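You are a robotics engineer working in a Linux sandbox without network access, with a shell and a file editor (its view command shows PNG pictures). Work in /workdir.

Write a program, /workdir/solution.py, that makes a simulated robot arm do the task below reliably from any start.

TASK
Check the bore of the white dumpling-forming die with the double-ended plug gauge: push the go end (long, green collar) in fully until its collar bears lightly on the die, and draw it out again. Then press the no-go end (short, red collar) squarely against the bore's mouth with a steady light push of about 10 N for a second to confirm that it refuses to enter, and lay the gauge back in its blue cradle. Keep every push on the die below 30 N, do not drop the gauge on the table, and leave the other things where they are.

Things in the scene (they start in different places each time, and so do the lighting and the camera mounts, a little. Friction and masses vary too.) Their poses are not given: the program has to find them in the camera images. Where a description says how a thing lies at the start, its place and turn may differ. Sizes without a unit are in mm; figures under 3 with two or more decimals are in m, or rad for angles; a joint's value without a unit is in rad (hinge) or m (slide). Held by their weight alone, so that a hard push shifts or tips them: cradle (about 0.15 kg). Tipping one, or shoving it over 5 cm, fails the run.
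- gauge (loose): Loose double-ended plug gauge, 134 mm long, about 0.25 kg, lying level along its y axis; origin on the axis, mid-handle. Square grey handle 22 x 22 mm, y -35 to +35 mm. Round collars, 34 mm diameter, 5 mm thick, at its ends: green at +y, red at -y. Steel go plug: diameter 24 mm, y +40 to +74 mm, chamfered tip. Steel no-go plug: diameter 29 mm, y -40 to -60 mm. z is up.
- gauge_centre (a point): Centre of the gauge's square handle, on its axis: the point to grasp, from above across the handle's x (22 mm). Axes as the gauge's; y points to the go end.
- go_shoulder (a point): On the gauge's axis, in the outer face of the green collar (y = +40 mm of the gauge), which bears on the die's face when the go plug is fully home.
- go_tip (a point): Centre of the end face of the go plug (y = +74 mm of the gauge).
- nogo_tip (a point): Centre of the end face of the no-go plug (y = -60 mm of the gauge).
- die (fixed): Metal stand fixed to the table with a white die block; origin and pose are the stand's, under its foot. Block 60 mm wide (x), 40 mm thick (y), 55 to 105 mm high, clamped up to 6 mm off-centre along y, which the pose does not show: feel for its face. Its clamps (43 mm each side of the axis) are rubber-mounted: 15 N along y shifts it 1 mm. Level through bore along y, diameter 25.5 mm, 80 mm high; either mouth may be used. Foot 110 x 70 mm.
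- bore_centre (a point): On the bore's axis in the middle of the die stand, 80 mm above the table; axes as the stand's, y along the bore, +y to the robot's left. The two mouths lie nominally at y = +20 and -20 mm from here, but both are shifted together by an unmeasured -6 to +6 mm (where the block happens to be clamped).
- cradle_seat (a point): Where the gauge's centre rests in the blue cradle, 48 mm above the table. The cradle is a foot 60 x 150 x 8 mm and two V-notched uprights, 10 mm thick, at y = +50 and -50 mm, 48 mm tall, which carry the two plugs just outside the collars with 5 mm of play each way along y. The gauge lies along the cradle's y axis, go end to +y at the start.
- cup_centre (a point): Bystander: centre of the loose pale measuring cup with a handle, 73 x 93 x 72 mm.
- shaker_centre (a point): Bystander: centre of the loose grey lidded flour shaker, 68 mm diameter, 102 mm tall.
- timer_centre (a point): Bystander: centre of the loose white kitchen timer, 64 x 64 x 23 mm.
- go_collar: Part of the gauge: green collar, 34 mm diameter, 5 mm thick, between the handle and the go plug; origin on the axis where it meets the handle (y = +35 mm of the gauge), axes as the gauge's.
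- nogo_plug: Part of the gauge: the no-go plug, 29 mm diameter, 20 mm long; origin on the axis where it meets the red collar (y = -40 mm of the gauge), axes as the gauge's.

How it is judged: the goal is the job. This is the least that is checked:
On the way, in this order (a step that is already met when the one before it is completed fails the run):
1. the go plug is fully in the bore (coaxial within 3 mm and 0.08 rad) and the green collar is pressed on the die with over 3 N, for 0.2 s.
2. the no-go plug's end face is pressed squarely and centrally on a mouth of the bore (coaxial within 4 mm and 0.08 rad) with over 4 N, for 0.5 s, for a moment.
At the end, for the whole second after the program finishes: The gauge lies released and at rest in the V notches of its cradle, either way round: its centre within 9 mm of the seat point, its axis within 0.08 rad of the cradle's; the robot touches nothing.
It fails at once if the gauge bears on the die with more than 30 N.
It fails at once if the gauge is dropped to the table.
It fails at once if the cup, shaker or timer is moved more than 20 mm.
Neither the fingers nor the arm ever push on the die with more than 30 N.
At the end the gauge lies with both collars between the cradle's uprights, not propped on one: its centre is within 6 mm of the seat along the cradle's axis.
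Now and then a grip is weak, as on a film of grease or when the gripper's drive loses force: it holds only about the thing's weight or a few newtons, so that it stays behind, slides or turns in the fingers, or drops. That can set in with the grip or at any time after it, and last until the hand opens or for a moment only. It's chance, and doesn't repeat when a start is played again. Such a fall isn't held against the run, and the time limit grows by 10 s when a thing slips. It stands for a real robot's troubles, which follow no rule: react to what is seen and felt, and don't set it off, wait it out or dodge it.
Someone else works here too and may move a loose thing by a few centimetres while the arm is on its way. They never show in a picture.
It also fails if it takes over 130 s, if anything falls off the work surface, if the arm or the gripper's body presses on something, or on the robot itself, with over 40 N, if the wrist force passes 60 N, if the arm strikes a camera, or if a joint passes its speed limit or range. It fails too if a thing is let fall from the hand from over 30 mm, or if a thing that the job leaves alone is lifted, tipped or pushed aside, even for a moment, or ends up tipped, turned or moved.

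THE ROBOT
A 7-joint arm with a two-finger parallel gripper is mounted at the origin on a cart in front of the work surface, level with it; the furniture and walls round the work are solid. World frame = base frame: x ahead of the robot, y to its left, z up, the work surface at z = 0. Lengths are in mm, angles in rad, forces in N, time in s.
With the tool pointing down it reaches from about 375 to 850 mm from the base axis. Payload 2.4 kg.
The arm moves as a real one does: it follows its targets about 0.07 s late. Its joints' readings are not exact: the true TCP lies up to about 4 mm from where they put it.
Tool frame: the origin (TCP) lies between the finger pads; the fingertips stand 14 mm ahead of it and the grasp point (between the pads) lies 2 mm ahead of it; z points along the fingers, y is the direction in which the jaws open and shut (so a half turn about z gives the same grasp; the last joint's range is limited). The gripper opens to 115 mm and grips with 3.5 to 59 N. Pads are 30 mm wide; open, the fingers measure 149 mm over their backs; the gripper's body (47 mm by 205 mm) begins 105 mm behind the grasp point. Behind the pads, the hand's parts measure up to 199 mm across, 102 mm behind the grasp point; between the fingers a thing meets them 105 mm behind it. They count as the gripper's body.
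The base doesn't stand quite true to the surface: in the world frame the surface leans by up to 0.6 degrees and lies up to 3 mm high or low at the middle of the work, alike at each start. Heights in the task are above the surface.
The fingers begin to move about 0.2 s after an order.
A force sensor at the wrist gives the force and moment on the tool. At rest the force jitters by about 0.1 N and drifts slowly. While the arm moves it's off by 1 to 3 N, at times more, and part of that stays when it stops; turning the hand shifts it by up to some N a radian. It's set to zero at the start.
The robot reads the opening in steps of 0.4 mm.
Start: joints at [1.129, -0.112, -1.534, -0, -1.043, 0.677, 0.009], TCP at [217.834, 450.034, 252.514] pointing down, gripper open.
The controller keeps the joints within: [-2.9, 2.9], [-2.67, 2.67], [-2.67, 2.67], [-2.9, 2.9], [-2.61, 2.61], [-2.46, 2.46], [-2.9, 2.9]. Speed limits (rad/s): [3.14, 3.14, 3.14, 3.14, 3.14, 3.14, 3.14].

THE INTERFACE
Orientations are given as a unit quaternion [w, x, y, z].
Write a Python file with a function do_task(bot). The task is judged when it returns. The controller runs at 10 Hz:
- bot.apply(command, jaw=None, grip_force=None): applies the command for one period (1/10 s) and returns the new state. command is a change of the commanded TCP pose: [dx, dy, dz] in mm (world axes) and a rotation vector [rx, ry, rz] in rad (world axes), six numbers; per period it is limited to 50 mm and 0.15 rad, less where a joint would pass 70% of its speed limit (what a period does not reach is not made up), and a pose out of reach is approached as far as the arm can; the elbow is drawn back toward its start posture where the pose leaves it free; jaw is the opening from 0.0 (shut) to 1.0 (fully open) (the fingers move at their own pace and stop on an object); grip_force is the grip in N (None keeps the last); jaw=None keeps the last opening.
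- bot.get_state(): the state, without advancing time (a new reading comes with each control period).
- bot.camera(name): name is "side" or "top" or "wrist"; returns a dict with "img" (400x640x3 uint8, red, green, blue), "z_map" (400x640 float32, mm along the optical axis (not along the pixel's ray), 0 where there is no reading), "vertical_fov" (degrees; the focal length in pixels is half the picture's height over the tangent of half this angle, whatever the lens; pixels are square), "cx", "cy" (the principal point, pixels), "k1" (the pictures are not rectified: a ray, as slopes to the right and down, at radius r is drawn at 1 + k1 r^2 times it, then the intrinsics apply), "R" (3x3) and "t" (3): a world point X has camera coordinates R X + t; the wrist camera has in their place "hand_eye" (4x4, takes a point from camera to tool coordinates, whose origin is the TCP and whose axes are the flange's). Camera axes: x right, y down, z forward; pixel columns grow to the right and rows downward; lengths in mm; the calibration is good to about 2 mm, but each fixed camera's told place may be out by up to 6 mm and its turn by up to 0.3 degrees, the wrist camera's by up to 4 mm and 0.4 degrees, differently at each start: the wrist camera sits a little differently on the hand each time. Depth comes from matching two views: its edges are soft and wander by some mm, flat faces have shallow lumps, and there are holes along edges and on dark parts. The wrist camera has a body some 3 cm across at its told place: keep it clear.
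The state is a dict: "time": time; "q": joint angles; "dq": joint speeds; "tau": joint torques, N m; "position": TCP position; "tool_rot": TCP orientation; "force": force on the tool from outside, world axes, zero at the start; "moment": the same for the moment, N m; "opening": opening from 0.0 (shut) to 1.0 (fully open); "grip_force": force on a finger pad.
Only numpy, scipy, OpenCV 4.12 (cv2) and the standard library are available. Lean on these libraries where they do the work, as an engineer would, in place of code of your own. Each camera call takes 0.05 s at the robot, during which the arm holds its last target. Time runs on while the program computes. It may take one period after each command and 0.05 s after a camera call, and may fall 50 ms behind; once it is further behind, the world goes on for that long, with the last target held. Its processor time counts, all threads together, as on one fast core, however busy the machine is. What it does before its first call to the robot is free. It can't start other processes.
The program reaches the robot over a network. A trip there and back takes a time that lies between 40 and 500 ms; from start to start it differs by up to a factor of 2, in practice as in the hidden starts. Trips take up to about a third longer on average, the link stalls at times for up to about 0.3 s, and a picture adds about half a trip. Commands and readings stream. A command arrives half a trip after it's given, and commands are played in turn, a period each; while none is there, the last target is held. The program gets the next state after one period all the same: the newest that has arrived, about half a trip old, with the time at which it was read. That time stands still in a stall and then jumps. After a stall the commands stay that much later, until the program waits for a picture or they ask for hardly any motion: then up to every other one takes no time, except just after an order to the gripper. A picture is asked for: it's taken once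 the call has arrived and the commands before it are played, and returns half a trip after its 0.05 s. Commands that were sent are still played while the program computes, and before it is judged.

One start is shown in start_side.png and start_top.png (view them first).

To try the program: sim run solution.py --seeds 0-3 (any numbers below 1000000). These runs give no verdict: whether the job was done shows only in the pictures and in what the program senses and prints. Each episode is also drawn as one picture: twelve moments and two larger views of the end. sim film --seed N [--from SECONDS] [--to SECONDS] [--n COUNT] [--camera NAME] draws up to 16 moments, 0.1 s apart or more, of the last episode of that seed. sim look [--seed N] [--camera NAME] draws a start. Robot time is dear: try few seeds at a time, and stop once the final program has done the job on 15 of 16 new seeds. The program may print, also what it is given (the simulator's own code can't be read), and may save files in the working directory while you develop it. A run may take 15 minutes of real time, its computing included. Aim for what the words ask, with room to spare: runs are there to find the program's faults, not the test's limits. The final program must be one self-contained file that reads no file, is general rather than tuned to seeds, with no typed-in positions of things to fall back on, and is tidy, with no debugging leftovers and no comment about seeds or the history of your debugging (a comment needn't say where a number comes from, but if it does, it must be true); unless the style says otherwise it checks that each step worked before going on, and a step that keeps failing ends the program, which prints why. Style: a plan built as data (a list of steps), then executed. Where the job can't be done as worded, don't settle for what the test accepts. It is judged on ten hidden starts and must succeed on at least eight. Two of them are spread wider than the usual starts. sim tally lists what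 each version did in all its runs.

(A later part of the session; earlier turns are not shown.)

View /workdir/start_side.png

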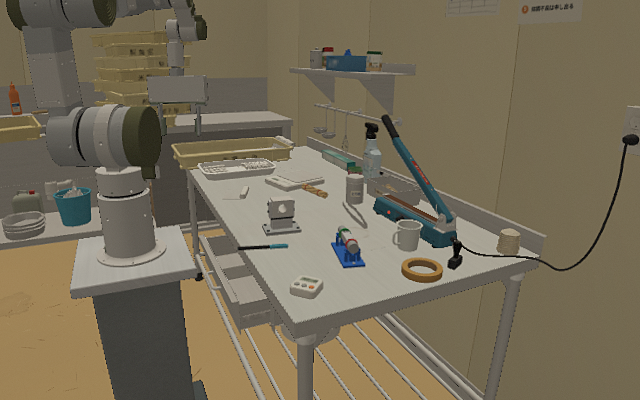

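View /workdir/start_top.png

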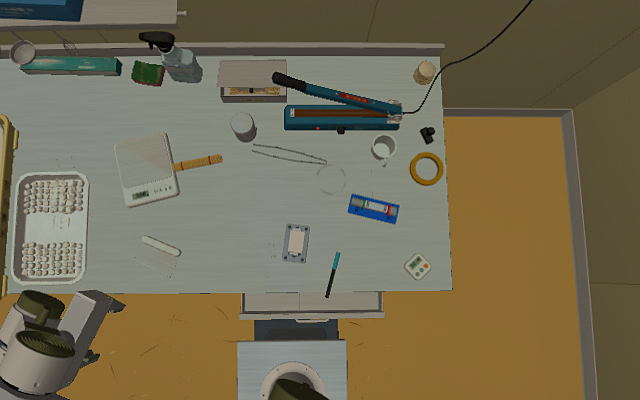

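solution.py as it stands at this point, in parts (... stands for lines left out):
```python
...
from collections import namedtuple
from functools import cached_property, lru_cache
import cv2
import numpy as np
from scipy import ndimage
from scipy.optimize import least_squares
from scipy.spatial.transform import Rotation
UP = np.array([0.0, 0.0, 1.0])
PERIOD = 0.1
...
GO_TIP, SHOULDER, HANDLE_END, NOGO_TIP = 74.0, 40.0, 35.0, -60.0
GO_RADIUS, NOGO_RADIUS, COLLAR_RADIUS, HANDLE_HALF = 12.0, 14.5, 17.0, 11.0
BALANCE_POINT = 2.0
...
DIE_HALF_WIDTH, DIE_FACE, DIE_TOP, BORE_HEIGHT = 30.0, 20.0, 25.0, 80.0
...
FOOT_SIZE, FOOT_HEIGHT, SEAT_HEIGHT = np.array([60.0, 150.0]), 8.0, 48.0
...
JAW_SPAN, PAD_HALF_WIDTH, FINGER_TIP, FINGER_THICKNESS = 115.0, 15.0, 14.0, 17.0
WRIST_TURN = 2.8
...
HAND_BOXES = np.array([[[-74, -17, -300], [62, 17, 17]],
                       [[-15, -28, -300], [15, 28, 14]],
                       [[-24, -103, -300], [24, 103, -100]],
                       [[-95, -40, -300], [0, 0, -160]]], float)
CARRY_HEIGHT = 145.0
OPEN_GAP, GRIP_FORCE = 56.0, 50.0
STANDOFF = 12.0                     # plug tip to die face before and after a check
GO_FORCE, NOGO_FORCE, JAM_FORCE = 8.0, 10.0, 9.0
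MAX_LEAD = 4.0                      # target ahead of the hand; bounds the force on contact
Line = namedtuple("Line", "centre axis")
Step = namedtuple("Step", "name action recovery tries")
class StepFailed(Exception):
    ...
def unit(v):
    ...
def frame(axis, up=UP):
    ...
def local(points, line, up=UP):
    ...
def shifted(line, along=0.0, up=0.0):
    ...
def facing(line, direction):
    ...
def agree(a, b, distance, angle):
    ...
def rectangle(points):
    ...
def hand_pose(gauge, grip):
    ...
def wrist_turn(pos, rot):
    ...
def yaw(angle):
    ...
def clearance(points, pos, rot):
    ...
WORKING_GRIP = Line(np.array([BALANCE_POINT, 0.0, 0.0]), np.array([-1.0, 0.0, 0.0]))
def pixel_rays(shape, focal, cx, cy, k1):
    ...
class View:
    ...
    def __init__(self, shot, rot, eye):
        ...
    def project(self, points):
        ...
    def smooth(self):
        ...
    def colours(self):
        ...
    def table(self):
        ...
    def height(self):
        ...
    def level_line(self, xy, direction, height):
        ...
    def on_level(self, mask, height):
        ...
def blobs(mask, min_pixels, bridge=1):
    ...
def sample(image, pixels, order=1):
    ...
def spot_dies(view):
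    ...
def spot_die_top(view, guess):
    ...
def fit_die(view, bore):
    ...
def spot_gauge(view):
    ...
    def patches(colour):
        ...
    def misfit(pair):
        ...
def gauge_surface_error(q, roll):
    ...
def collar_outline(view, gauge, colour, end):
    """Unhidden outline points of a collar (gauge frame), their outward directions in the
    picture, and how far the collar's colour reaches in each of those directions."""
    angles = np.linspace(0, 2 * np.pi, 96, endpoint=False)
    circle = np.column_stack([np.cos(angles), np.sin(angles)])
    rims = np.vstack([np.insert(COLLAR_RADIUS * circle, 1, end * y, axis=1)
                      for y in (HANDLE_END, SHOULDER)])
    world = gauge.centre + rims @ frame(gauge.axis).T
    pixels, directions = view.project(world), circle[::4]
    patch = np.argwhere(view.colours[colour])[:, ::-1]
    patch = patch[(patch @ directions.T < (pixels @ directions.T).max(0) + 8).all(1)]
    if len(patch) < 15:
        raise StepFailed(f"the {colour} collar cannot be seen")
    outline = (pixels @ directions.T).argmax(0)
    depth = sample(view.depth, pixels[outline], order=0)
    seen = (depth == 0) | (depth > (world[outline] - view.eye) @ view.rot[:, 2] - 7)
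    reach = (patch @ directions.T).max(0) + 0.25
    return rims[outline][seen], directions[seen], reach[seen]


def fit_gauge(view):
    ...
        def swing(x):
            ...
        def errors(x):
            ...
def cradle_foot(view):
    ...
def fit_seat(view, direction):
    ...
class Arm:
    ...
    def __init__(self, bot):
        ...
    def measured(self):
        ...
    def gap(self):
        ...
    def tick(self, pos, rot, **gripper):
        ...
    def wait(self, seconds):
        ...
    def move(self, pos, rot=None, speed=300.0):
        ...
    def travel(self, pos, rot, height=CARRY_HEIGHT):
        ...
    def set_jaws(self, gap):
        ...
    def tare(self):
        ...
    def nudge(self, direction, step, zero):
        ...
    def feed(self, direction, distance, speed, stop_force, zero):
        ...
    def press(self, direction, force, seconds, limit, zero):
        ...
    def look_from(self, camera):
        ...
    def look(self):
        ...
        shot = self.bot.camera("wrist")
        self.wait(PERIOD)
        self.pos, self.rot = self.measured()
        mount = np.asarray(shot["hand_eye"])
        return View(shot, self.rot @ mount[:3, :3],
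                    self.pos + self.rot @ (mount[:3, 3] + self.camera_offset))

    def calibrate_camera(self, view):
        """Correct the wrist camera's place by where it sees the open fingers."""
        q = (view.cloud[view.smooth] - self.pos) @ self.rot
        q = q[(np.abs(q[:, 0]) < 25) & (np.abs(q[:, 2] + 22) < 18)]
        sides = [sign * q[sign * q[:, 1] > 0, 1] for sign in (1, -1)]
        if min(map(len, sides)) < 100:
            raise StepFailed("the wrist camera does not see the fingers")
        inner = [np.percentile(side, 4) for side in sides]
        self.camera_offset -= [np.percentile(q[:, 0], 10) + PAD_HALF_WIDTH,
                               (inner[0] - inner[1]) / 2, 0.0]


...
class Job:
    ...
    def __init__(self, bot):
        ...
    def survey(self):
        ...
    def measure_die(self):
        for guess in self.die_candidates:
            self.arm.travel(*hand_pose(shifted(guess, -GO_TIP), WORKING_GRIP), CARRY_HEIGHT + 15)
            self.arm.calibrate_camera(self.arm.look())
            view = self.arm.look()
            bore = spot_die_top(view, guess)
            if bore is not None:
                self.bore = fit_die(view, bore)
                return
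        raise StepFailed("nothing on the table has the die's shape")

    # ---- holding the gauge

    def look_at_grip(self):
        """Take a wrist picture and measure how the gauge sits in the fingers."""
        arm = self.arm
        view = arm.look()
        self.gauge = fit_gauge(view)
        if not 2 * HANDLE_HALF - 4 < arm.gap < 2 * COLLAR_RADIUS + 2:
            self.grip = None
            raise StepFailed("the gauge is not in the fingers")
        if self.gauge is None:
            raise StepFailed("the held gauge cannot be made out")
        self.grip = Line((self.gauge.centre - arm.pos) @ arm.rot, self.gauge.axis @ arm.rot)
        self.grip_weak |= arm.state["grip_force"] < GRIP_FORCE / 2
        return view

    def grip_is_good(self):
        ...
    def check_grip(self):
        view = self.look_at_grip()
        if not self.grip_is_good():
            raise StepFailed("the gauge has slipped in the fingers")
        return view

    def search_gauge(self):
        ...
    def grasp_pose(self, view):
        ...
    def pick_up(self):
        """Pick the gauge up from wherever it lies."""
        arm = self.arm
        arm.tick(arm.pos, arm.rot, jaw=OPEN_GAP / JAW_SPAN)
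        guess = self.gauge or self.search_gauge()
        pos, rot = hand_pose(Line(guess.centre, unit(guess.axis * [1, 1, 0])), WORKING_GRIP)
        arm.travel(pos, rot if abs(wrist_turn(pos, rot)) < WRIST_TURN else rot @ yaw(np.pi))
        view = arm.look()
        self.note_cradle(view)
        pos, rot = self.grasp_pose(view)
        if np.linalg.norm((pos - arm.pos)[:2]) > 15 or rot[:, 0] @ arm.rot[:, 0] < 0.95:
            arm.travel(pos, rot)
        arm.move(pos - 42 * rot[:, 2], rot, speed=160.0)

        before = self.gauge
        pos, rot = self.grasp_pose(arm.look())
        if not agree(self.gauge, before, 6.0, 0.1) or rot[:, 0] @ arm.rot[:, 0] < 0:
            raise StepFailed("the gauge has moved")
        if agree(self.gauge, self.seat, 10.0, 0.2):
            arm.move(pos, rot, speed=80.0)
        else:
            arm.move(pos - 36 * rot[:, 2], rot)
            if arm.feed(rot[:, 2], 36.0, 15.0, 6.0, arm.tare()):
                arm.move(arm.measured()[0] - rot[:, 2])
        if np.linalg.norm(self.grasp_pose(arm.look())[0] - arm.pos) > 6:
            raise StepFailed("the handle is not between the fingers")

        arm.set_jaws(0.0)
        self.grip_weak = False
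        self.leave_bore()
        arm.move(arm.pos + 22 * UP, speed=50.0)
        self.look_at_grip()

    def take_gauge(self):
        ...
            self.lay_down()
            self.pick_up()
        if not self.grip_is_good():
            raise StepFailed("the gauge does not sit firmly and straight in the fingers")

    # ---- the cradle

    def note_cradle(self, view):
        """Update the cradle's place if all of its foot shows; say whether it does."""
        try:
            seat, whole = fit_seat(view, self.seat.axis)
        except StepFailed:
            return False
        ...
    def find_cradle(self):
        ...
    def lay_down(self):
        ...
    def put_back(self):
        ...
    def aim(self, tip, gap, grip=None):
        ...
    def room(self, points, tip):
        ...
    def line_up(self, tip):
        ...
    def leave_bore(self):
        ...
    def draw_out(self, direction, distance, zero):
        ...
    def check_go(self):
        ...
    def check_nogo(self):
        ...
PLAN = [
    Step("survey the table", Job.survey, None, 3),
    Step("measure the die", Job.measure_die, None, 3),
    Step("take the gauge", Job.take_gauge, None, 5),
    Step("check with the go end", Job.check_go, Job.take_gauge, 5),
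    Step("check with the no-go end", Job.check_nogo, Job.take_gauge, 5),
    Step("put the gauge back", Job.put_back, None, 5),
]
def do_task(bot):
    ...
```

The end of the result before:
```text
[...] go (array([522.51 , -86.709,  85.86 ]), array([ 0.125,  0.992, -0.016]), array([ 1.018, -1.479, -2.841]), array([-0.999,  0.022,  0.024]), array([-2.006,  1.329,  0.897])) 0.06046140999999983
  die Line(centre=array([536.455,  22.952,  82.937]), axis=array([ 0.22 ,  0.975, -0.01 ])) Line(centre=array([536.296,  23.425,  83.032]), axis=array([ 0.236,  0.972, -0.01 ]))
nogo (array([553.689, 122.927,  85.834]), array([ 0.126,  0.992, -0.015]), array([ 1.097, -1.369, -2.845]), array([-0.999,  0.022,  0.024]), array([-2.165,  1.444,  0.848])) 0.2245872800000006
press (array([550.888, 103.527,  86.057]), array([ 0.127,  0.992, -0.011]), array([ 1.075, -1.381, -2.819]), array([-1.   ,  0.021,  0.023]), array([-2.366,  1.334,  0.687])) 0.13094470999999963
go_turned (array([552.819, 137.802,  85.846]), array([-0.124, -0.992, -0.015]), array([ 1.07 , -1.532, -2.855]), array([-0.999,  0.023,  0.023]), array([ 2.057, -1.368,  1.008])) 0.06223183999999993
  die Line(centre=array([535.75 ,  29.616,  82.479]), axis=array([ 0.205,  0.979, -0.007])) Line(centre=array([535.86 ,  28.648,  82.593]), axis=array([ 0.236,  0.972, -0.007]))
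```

```bash
cd /workdir; cat > ov.py <<'E'
import pickle
from solution import *
np.set_printoptions(suppress=True,linewidth=200,precision=2)
top,shots,log=pickle.load(open('d/ex_42896.pkl','rb'))
ims=[]
for n,c,s in shots:
    if n not in('pre','go'): continue
    R=Rotation.from_quat(np.roll(s['tool_rot'],-1)).as_matrix();p=s['position'];M=c['hand_eye']
    v=View(c,R@M[:3,:3],p+R@M[:3,3]); G=fit_gauge(v); K=6
    im=cv2.resize(c['img'][110:345,225:345,::-1],None,fx=K,fy=K,interpolation=cv2.INTER_NEAREST)
    def dr(Q,col,r=1):
        for u in (v.project(G.centre+np.array(Q)@frame(G.axis).T)-[225,110]+.5)*K: cv2.circle(im,(int(u[0]),int(u[1])),r,col,-1)
    a=np.linspace(0,2*np.pi,90)
    for y,r in((35,17),(40,17),(-35,17),(-40,17),(70,12),(55,12),(-50,14.5)): dr(np.c_[r*np.cos(a),y+0*a,r*np.sin(a)],(0,255,255))
    for x in(-11,11): dr([[x,y,11] for y in range(-35,35)],(255,0,255))
    for col,e in(('green',1),('red',-1)):
        rims,d,re=collar_outline(v,G,col,e); dr(rims,(255,255,0),4)
        print(n,col,np.degrees(np.arctan2(d[:,1],d[:,0])),(v.project(G.centre+rims@frame(G.axis).T)*d).sum(1)-re,sep='\n')
    ims.append(im)
cv2.imwrite('pics/z.png',np.hstack(ims))
E
python3 ov.py
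```

View /workdir/pics/z.png

```text
pre
green
[   0.   15.   30.   45.   60.   75.   90.  105.  120.  135.  150.  165.  180. -165. -150. -135. -120. -105.  -75.  -60.  -45.  -30.  -15.]
[0.5  0.7  0.92 1.19 0.56 0.21 0.62 0.24 0.23 0.47 0.84 0.8  1.43 1.48 1.48 1.46 1.54 1.16 1.61 1.54 1.73 1.19 0.63]
pre
red
[   0.   15.   30.   45.   60.   75.   90.  105.  120.  135.  150.  165.  180. -165. -150. -135.  -60.  -45.  -30.  -15.]
[0.39 0.71 1.08 0.47 0.33 0.17 0.59 0.38 0.27 1.07 0.51 0.56 0.87 0.66 0.87 1.39 1.47 0.9  1.12 0.79]
go
green
[   0.   15.   30.   45.   60.   75.   90.  105.  120.  135.  150.  165.  180. -165. -150. -135. -120. -105.  -75.  -60.  -45.  -30.  -15.]
[ 0.75  0.84  0.95  1.13  0.37 -0.18  0.56  0.28  0.54  0.64  0.87  0.96  1.02  1.21  1.38  1.54  1.79  1.47  1.94  2.07  2.28  1.73  1.14]
go
red
[  60.   75.   90.  105.  120.  135.  150.  165.  180. -165. -150. -135.]
[ 0.45  0.5   0.91  0.2  -0.07  0.56 -0.09 -0.07  0.1  -0.02  0.46  0.27]
```

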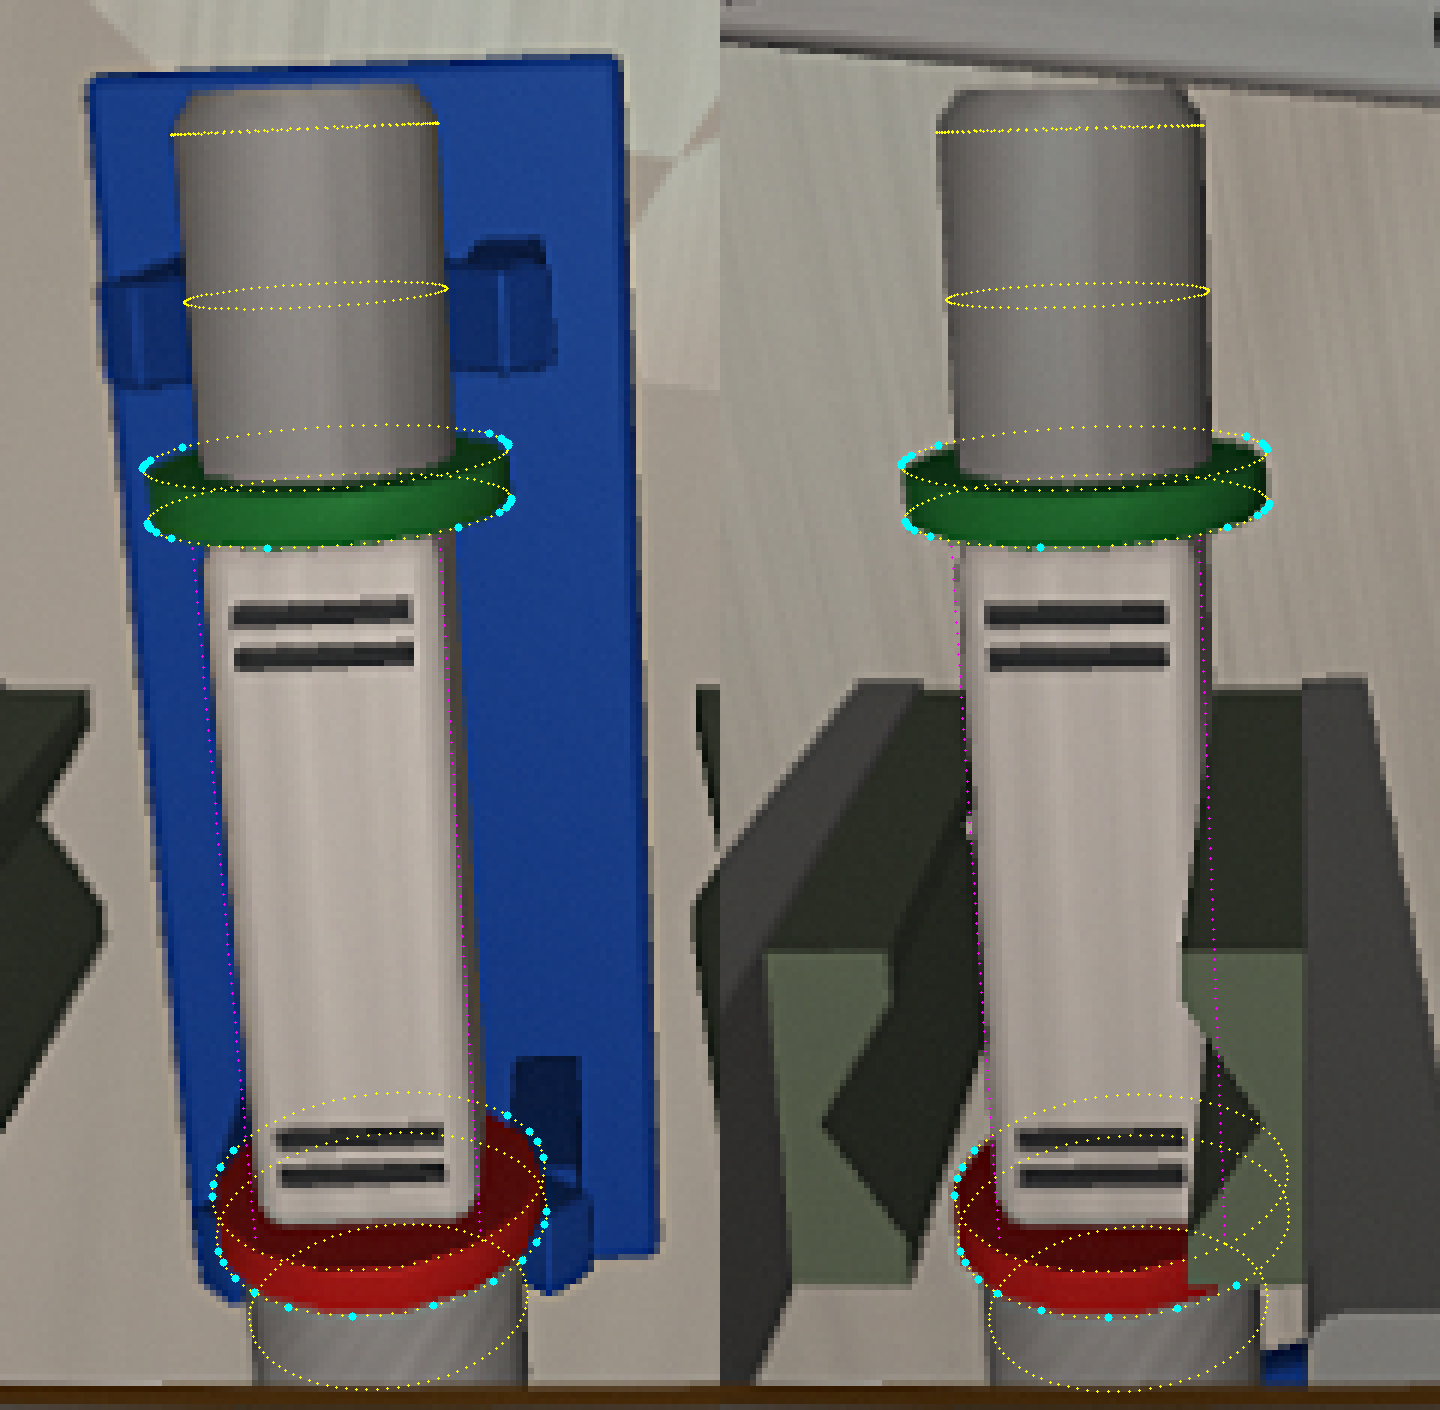

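```bash
cd /workdir; sed -i 's/reach = (patch @ directions.T).max(0) + 0.25/reach = (patch @ directions.T).max(0) + 1.0     # the mask loses the blurred border/' solution.py
cat > wrap.py <<'E'

# ======== development wrapper
import pickle, builtins, time as _time
np.set_printoptions(suppress=True,linewidth=200,precision=3)
_real=do_task
class _Bot:
    def __init__(s,b): s.b=b; s.log=[]; s.shots=[]; s.t=0; s.hook=None
    def get_state(s): return s.b.get_state()
    def camera(s,n):
        c=s.b.camera(n); s.shots.append((n,c,s.b.get_state())); return c
    def apply(s,c,**k):
        if s.hook: k=s.hook(k)
        st=s.b.apply(c,**k); s.t=st['time']; s.log.append((c,st)); return st
def _trace(cls,name,fmt):
    f=getattr(cls,name)
    def g(self,*a,**k):
        n=len(B.log); r=f(self,*a,**k); print('  .',name,fmt(self,r,a,n)); return r
    setattr(cls,name,g)
def _pk(s,r,a,n):
    F=np.array([x[1]['force']-a[-1] for x in B.log[n:]] or [np.zeros(3)]); d=a[0]
    side=F-np.outer(F@d,d)
    return f"{r} axial max {(-F@d).max():.1f} side max {np.abs(side).max(0).round(1)}"+(f" past-limit {(s.state['position']-a[3])@d:.2f} lead {(s.pos-s.state['position'])@d:.2f}" if np.ndim(a[3]) else '')
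_trace(Arm,'feed',_pk); _trace(Arm,'press',_pk)
_trace(Arm,'calibrate_camera',lambda s,r,a,n:s.camera_offset)
_trace(Job,'look_at_grip',lambda s,r,a,n:f"{s.grip.centre.round(1)} {s.grip.axis} gap {s.arm.gap:.1f} gf {s.arm.state['grip_force']:.0f} q7 {s.arm.state['q'][6]:.2f}")
_trace(Job,'room',lambda s,r,a,n:f"{r:.0f} tip {a[1]} {s.bore.centre.round(1)} {s.bore.axis}")
_trace(Job,'put_back',lambda s,r,a,n:(local(s.gauge.centre,s.seat),s.gauge.axis-s.seat.axis))
_trace(Job,'note_cradle',lambda s,r,a,n:f"{r} {s.seat.centre.round(1)} {s.seat.axis}")
def print(*a): builtins.print(f"{B.t:6.1f}",*a)
def _inject(): pass
def do_task(bot):
    global B
    B=_Bot(bot); _inject()
    try: _real(B)
    finally:
        f='d/run_%d.pkl'%abs(B.shots[0][1]['t'][0]*1000); print(f)
        pickle.dump((B.shots,B.log),open(f,'wb'))
E
cat solution.py wrap.py > dev.py; sim run dev.py --seeds 0-1
```

```text
seed 0: ran (63.04 s, 0.06 s of it while the program computed)
  peaks (forces smoothed over 0.04 s; joint_speed as a share of its limit): {'wrist_N': 10.24, 'joint_speed': 0.28}
  printed:
       4.5   . calibrate_camera [-2.418  1.571  0.   ]
       7.9   . note_cradle True [ 517.3 -277.    53.8] [-0.186  0.983 -0.009]
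      14.4   . look_at_grip [1.6 0.4 0.2] [-1.     0.004  0.002] gap 21.6 gf 50 q7 -2.23
      14.4   . room 186 tip 74.0 [534.9  26.1  83.3] [ 0.235  0.972 -0.011]
      14.4   . room 133 tip 74.0 [534.9  26.1  83.3] [-0.235 -0.972  0.011]
      17.6   . look_at_grip [1.7 0.3 0.1] [-1.     0.003  0.   ] gap 21.6 gf 50 q7 -1.46
      17.6   . room 207 tip 74.0 [534.5  27.3  82.8] [ 0.235  0.972 -0.009]
      19.5   . look_at_grip [1.7 0.3 0.1] [-1.     0.002  0.002] gap 21.6 gf 50 q7 -1.46
      22.6   . feed False axial max 0.1 side max [0.3 0.1 0.3]
      26.2   . feed False axial max 0.7 side max [0.6 0.2 0.6]
      28.3   . press 7.000792358252436 axial max 7.2 side max [0.4 0.1 1.4] past-limit -3.03 lead 1.92
      34.1   . feed False axial max 0.7 side max [0.5 0.1 1.4]
      35.0   . look_at_grip [1.7 0.4 0.1] [-1.     0.003  0.002] gap 21.6 gf 50 q7 -1.46
      35.0 go end: fully in, collar pressed with 7.0 N
      35.0   . room 138 tip -60.0 [535.5  26.2  83.3] [ 0.238  0.971 -0.009]
      35.0   . room 187 tip -60.0 [535.5  26.2  83.3] [-0.238 -0.971  0.009]
      38.0   . look_at_grip [1.7 0.5 0.1] [-1.    -0.     0.001] gap 21.6 gf 50 q7 -1.11
      38.0   . room 131 tip -60.0 [535.5  26.2  83.3] [ 0.238  0.971 -0.009]
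      39.9   . look_at_grip [1.7 0.4 0.1] [-1.     0.002  0.003] gap 21.6 gf 50 q7 -1.11
      42.4   . feed False axial max 0.4 side max [0.3 0.1 0.2]
      45.4   . press 9.070209147371232 axial max 9.5 side max [2.3 0.6 0.6] past-limit -4.28 lead 2.87
      47.1   . look_at_grip [1.7 0.5 0.2] [-1.     0.002 -0.   ] gap 21.6 gf 50 q7 -1.11
      47.1 no-go end: refused to enter at 9.1 N
      51.4   . look_at_grip [1.6 0.3 0.2] [-1.     0.004  0.   ] gap 21.6 gf 50 q7 -2.38
      51.4   . note_cradle True [ 513.3 -275.8   53.2] [-0.183  0.983 -0.009]
      54.0   . look_at_grip [1.6 0.4 0.1] [-1.     0.002  0.002] gap 21.6 gf 50 q7 -2.23
      57.2   . feed False axial max 1.4 side max [0.8 0.5 0. ]
      61.4   . note_cradle True [ 512.8 -276.8   53.9] [-0.178  0.984 -0.01 ]
      61.4 done: the bore passes and the gauge is back in its cradle
      61.4 d/run_42896.pkl
seed 1: ran (67.74 s, 0.06 s of it while the program computed)
  peaks (forces smoothed over 0.04 s; joint_speed as a share of its limit): {'wrist_N': 9.48, 'joint_speed': 0.32}
  printed:
       5.8   . calibrate_camera [-1.984 -2.145  0.   ]
      10.7   . note_cradle True [547.8 192.5  48.6] [ 0.067  0.998 -0.009]
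      16.8   . look_at_grip [1.8 0.6 0.2] [-1.     0.001  0.004] gap 21.6 gf 50 q7 -1.14
      16.8   . room 181 tip 74.0 [ 488.1 -332.5   84.9] [-0.226  0.974 -0.01 ]
      16.8   . room 178 tip 74.0 [ 488.1 -332.5   84.9] [ 0.226 -0.974  0.01 ]
      21.9   . look_at_grip [1.7 0.4 0.2] [-1.     0.006  0.005] gap 21.6 gf 50 q7 -2.49
      21.9   . room 149 tip 74.0 [ 488.4 -332.5   85.2] [-0.223  0.975 -0.011]
      23.7   . look_at_grip [1.7 0.3 0.2] [-1.     0.005  0.005] gap 21.6 gf 50 q7 -2.48
      26.9   . feed False axial max 0.2 side max [0.6 0.1 0.5]
      30.0   . feed False axial max 0.6 side max [0.5 0.1 0.6]
      33.1   . press 6.724476166107772 axial max 7.0 side max [1.5 0.4 1.7] past-limit -3.11 lead 2.95
      38.4   . feed False axial max 0.7 side max [1.6 0.4 1.7]
      39.2   . look_at_grip [1.7 0.4 0.2] [-1.     0.003  0.003] gap 21.6 gf 50 q7 -2.49
      39.2 go end: fully in, collar pressed with 6.7 N
      39.2   . room 178 tip -60.0 [ 488.3 -332.5   85.2] [-0.224  0.975 -0.011]
      39.2   . room 182 tip -60.0 [ 488.3 -332.5   85.2] [ 0.224 -0.975  0.011]
      42.0   . look_at_grip [1.8 0.6 0.2] [-1.    -0.     0.004] gap 21.6 gf 50 q7 -2.26
      42.0   . room 149 tip -60.0 [ 488.3 -332.5   85.2] [-0.224  0.975 -0.011]
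      43.8   . look_at_grip [1.8 0.6 0.1] [-1.     0.001  0.005] gap 21.6 gf 50 q7 -2.26
      46.2   . feed False axial max 0.4 side max [0.2 0.  0.5]
      51.1   . press 8.99296872930129 axial max 9.5 side max [1.5 0.4 2. ] past-limit -3.87 lead 4.40
      52.8   . look_at_grip [1.8 0.6 0.2] [-1.     0.001  0.005] gap 21.6 gf 50 q7 -2.26
      52.8 no-go end: refused to enter at 9.0 N
      56.5   . look_at_grip [1.8 0.5 0.2] [-1.     0.001  0.002] gap 21.6 gf 50 q7 -1.21
      56.5   . note_cradle True [544.8 192.1  48.5] [ 0.065  0.998 -0.01 ]
      59.0   . look_at_grip [1.8 0.6 0.2] [-1.     0.001  0.004] gap 21.6 gf 50 q7 -1.15
      62.2   . feed False axial max 0.4 side max [0.5 0.6 0. ]
      66.2   . note_cradle True [544.5 191.5  48.3] [ 0.063  0.998 -0.01 ]
      66.2 done: the bore passes and the gauge is back in its cradle
      66.2 d/run_48029.pkl
seed 0 drawn, picture: /workdir/pics/film_11_0.png
seed 1 drawn, picture: /workdir/pics/film_11_1.png
2 run
```

View /workdir/pics/film_11_1.png

```bash
cd /workdir; cat > lg.py <<'E'
import pickle,sys,numpy as np
np.set_printoptions(suppress=True,linewidth=200,precision=2)
shots,log=pickle.load(open(sys.argv[1],'rb')); a=list(map(float,sys.argv[2:]))
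for c,s in log:
    if any(a[i]<s['time']<a[i+1] for i in range(0,len(a),2)): print(round(s['time'],2),c[:3],s['position'],s['force'],s['moment'],round(s['opening']*115,1),round(s['grip_force'],1))
E
python3 lg.py d/run_48029.pkl 14.3 16.3 46 51.2
```

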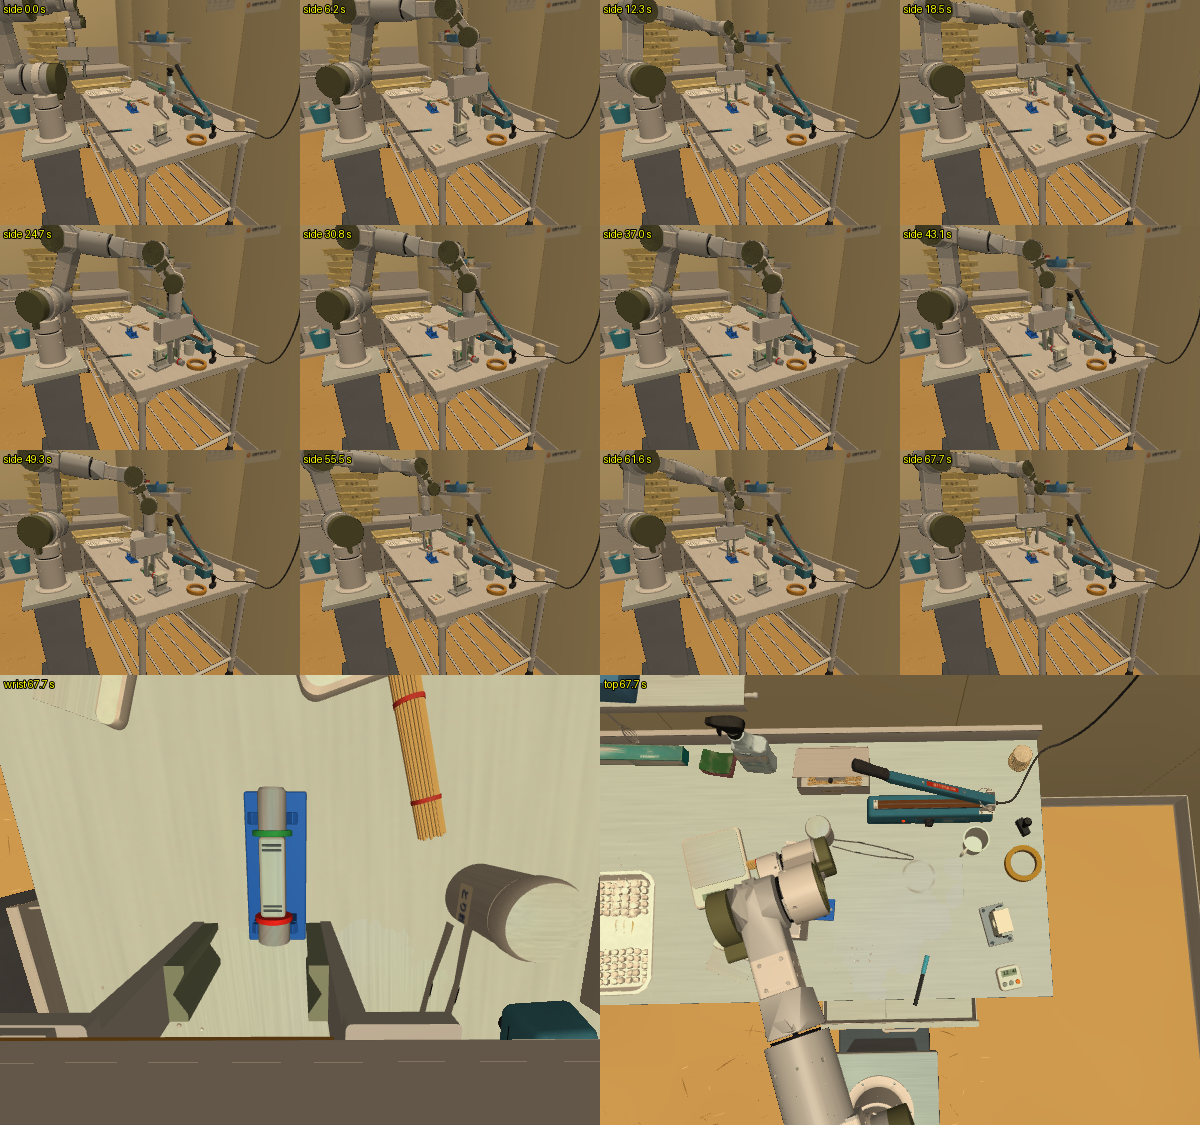

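```text
14.33 [0. 0. 0.] [548.39 194.26  48.98] [1.03 0.76 0.01] [ 0.   -0.01 -0.  ] 55.9 0.0
14.43 [0. 0. 0.] [548.31 194.23  48.92] [ 0.95  1.09 -0.33] [0.01 0.   0.01] 55.9 0.0
14.53 [0. 0. 0.] [548.37 194.25  48.97] [ 0.86  1.07 -0.07] [ 0.01 -0.01  0.  ] 55.9 0.0
14.63 [0. 0. 0.] [548.32 194.23  48.93] [ 1.14  0.78 -0.22] [-0.   -0.    0.01] 51.7 0.0
14.73 [0. 0. 0.] [548.42 194.27  48.96] [ 0.66  1.3  -0.04] [ 0.   -0.    0.01] 40.7 0.0
14.83 [0. 0. 0.] [548.51 194.3   48.95] [ 0.93  1.11 -0.05] [ 0.   -0.    0.01] 28.3 0.0
14.93 [0. 0. 0.] [548.62 194.32  48.96] [0.83 1.31 0.23] [ 0.02 -0.04 -0.  ] 21.6 50.0
15.03 [0. 0. 0.] [548.62 194.32  48.96] [0.95 1.07 0.04] [ 0.01 -0.03  0.01] 21.6 50.0
15.13 [0. 0. 0.] [548.62 194.32  48.96] [1.06 1.11 0.02] [-0.01 -0.02  0.  ] 21.6 50.0
15.23 [0.   0.   0.75] [548.63 194.32  48.96] [0.82 1.14 0.24] [ 0.   -0.03  0.01] 21.6 50.0
15.33 [0.   0.   2.02] [548.62 194.32  48.96] [ 0.93  1.03 -0.17] [ 0.   -0.04  0.01] 21.6 50.0
15.43 [0.   0.   2.93] [548.62 194.32  48.96] [1.08 0.98 0.22] [ 0.01 -0.03 -0.  ] 21.6 50.0
15.53 [0.   0.   3.47] [548.62 194.32  48.96] [ 1.32  1.23 -0.33] [ 0.02 -0.12  0.01] 21.6 50.0
15.63 [0.   0.   3.65] [548.   194.12  48.96] [ 1.53  1.16 -0.15] [ 0.12 -0.2   0.01] 21.6 50.0
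15.73 [0.   0.   3.47] [545.49 193.16  49.71] [ 0.95  1.56 -3.87] [-0.02 -0.03  0.01] 21.6 50.0
15.83 [0.   0.   2.93] [545.18 193.1   54.29] [ 0.67  0.63 -3.12] [0.   0.03 0.01] 21.6 50.0
15.93 [0.   0.   2.02] [547.92 194.02  60.55] [ 1.42  1.22 -1.73] [ 0.01 -0.05 -0.  ] 21.6 50.0
16.03 [0.   0.   0.75] [548.12 194.16  64.98] [ 0.27  0.73 -2.44] [ 0.01 -0.    0.  ] 21.6 50.0
16.13 [0. 0. 0.] [548.09 194.1   68.07] [ 0.29  0.76 -2.79] [ 0.   -0.01  0.01] 21.6 50.0
16.23 [0. 0. 0.] [548.34 194.21  70.25] [ 0.79  1.25 -2.35] [-0.    0.    0.01] 21.6 50.0
46.02 [ 0.09 -0.39  0.  ] [ 470.22 -251.34   84.84] [ 1.19  1.72 -2.55] [-0.    0.    0.01] 21.6 50.0
46.12 [ 0.09 -0.39  0.  ] [ 470.09 -251.59   84.57] [ 1.39  1.93 -2.61] [0.   0.01 0.01] 21.6 50.0
46.22 [ 0.04 -0.19  0.  ] [ 470.27 -252.01   84.55] [ 1.16  2.12 -2.26] [-0.01  0.01  0.02] 21.6 50.0
46.32 [ 0.06 -0.24  0.  ] [ 470.35 -252.37   84.53] [ 1.06  2.   -2.52] [-0.01  0.    0.02] 21.6 50.0
46.42 [ 0.06 -0.24  0.  ] [ 470.32 -252.57   84.49] [ 0.98  2.59 -2.3 ] [0.08 0.   0.02] 21.6 50.0
46.52 [ 0.06 -0.24  0.  ] [ 470.24 -252.62   84.42] [ 1.17  2.63 -1.98] [0.15 0.01 0.02] 21.6 50.0
46.62 [ 0.06 -0.24  0.  ] [ 470.24 -252.68   84.42] [ 1.17  2.92 -2.2 ] [0.27 0.03 0.02] 21.6 50.0
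46.72 [ 0.06 -0.24  0.  ] [ 470.22 -252.74   84.38] [ 1.    3.55 -2.14] [0.39 0.05 0.01] 21.6 50.0
46.82 [ 0.05 -0.24  0.  ] [ 470.21 -252.81   84.35] [ 1.01  4.32 -1.66] [0.53 0.07 0.02] 21.6 50.0
46.92 [ 0.05 -0.22  0.  ] [ 470.2  -252.88   84.33] [ 1.18  5.12 -1.37] [0.67 0.09 0.03] 21.6 50.0
47.02 [ 0.04 -0.2   0.  ] [ 470.2  -252.95   84.3 ] [ 0.62  6.25 -1.36] [0.84 0.13 0.01] 21.6 50.0
47.12 [ 0.04 -0.16  0.  ] [ 470.21 -253.03   84.28] [ 0.5   6.97 -1.11] [ 1.02  0.16 -0.  ] 21.6 50.0
47.22 [ 0.03 -0.14  0.  ] [ 470.22 -253.09   84.27] [ 0.19  7.58 -0.99] [ 1.2   0.19 -0.01] 21.6 50.0
47.32 [ 0.03 -0.12  0.  ] [ 470.15 -253.12   84.17] [ 0.61  7.89 -1.25] [1.26 0.15 0.01] 21.6 50.0
47.42 [ 0.03 -0.11  0.  ] [ 470.14 -253.15   84.17] [ 0.6   7.95 -1.12] [1.31 0.14 0.01] 21.6 50.0
47.52 [ 0.03 -0.11  0.  ] [ 470.14 -253.17   84.17] [ 0.55  8.42 -1.19] [ 1.38  0.15 -0.  ] 21.6 50.0
47.62 [ 0.02 -0.1   0.  ] [ 470.1  -253.2    84.13] [ 0.78  8.46 -1.06] [1.39 0.14 0.  ] 21.6 50.0
47.72 [ 0.02 -0.1   0.  ] [ 470.09 -253.21   84.13] [ 0.82  8.63 -1.31] [1.45 0.14 0.  ] 21.6 50.0
47.82 [ 0.02 -0.09  0.  ] [ 470.04 -253.24   84.07] [ 1.11  8.65 -1.15] [1.48 0.13 0.01] 21.6 50.0
47.92 [ 0.02 -0.09  0.  ] [ 470.03 -253.25   84.07] [ 0.61  8.98 -1.09] [1.52 0.13 0.01] 21.6 50.0
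48.02 [ 0.02 -0.08  0.  ] [ 470.03 -253.27   84.08] [ 0.88  9.37 -1.11] [ 1.57  0.13 -0.  ] 21.6 50.0
48.12 [ 0.02 -0.07  0.  ] [ 469.96 -253.29   84.01] [ 0.65  9.2  -1.08] [ 1.58  0.14 -0.  ] 21.6 50.0
48.22 [ 0.02 -0.08  0.  ] [ 469.95 -253.3    84.01] [ 1.04  9.4  -0.97] [1.62 0.13 0.01] 21.6 50.0
48.32 [ 0.02 -0.07  0.  ] [ 469.96 -253.29   84.01] [ 0.78  9.37 -0.97] [ 1.59  0.16 -0.01] 21.6 50.0
48.42 [ 0.02 -0.07  0.  ] [ 469.97 -253.31   84.02] [ 0.67  9.55 -0.83] [1.61 0.15 0.  ] 21.6 50.0
48.52 [ 0.02 -0.07  0.  ] [ 469.97 -253.32   84.02] [ 0.77  9.91 -0.56] [1.64 0.17 0.01] 21.6 50.0
48.62 [ 0.01 -0.06  0.  ] [ 469.96 -253.33   84.02] [ 0.55  9.56 -1.14] [ 1.66  0.16 -0.01] 21.6 50.0
48.72 [ 0.01 -0.07  0.  ] [ 469.92 -253.34   83.96] [ 0.53  9.68 -0.87] [ 1.67  0.16 -0.01] 21.6 50.0
48.82 [ 0.01 -0.06  0.  ] [ 469.92 -253.35   83.97] [ 0.57  9.89 -0.71] [ 1.69  0.17 -0.01] 21.6 50.0
48.92 [ 0.01 -0.06  0.  ] [ 469.92 -253.35   83.97] [ 0.76  9.76 -0.65] [ 1.71  0.16 -0.01] 21.6 50.0
49.02 [ 0.01 -0.06  0.  ] [ 469.92 -253.36   83.98] [ 0.62  9.92 -0.8 ] [ 1.72  0.15 -0.01] 21.6 50.0
49.12 [ 0.01 -0.06  0.  ] [ 469.86 -253.37   83.92] [ 0.74 10.05 -0.99] [1.73 0.14 0.01] 21.6 50.0
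49.22 [ 0.01 -0.05  0.  ] [ 469.86 -253.38   83.92] [ 0.8  10.01 -0.64] [ 1.74  0.16 -0.01] 21.6 50.0
49.32 [ 0.01 -0.05  0.  ] [ 469.86 -253.39   83.92] [ 0.72 10.21 -0.75] [1.77 0.15 0.  ] 21.6 50.0
49.42 [ 0.01 -0.05  0.  ] [ 469.86 -253.39   83.93] [ 0.81 10.13 -0.82] [1.77 0.15 0.  ] 21.6 50.0
49.52 [ 0.01 -0.05  0.  ] [ 469.86 -253.4    83.93] [ 0.75 10.15 -0.57] [ 1.81  0.15 -0.  ] 21.6 50.0
49.62 [ 0.01 -0.05  0.  ] [ 469.8  -253.41   83.86] [ 0.69 10.3  -0.8 ] [1.81 0.15 0.01] 21.6 50.0
49.72 [ 0.01 -0.05  0.  ] [ 469.8  -253.42   83.87] [ 0.78 10.4  -0.54] [1.83 0.15 0.  ] 21.6 50.0
49.82 [ 0.01 -0.04  0.  ] [ 469.79 -253.43   83.87] [ 0.43 10.63 -0.66] [ 1.85  0.14 -0.  ] 21.6 50.0
49.92 [ 0.01 -0.03  0.  ] [ 469.81 -253.44   83.87] [ 0.79 10.54 -0.54] [ 1.87  0.17 -0.01] 21.6 50.0
50.02 [ 0.01 -0.04  0.  ] [ 469.81 -253.45   83.87] [ 0.58 10.79 -0.68] [ 1.89  0.17 -0.  ] 21.6 50.0
50.12 [ 0.01 -0.03  0.  ] [ 469.79 -253.46   83.86] [ 0.49 10.43 -0.9 ] [ 1.91  0.18 -0.01] 21.6 50.0
50.22 [ 0.01 -0.04  0.  ] [ 469.77 -253.46   83.84] [ 0.59 10.84 -0.72] [ 1.91  0.17 -0.01] 21.6 50.0
50.32 [ 0.01 -0.03  0.  ] [ 469.77 -253.47   83.84] [ 0.6  10.95 -0.67] [ 1.94  0.17 -0.01] 21.6 50.0
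50.42 [ 0.01 -0.03  0.  ] [ 469.77 -253.48   83.84] [ 0.78 10.77 -0.46] [ 1.93  0.16 -0.  ] 21.6 50.0
50.52 [ 0.01 -0.03  0.  ] [ 469.77 -253.48   83.84] [ 0.57 10.87 -0.38] [1.95 0.15 0.  ] 21.6 50.0
50.62 [ 0.01 -0.03  0.  ] [ 469.74 -253.48   83.83] [ 0.67 10.72 -0.82] [ 1.97  0.16 -0.  ] 21.6 50.0
50.72 [ 0.01 -0.03  0.  ] [ 469.7  -253.5    83.77] [ 0.48 11.19 -0.67] [ 1.95  0.17 -0.01] 21.6 50.0
50.82 [ 0.   -0.02  0.  ] [ 469.7  -253.5    83.77] [ 0.72 10.94 -0.52] [ 1.97  0.17 -0.01] 21.6 50.0
50.92 [ 0.01 -0.03  0.  ] [ 469.68 -253.5    83.75] [ 0.8  11.08 -0.49] [ 1.98  0.16 -0.  ] 21.6 50.0
51.02 [ 0.01 -0.02  0.  ] [ 469.6  -253.52   83.66] [ 0.8  11.09 -0.63] [ 1.97  0.18 -0.01] 21.6 50.0
51.12 [ 0.01 -0.02  0.  ] [ 469.6  -253.52   83.66] [ 0.46 11.29 -0.91] [ 1.98  0.18 -0.01] 21.6 50.0
```

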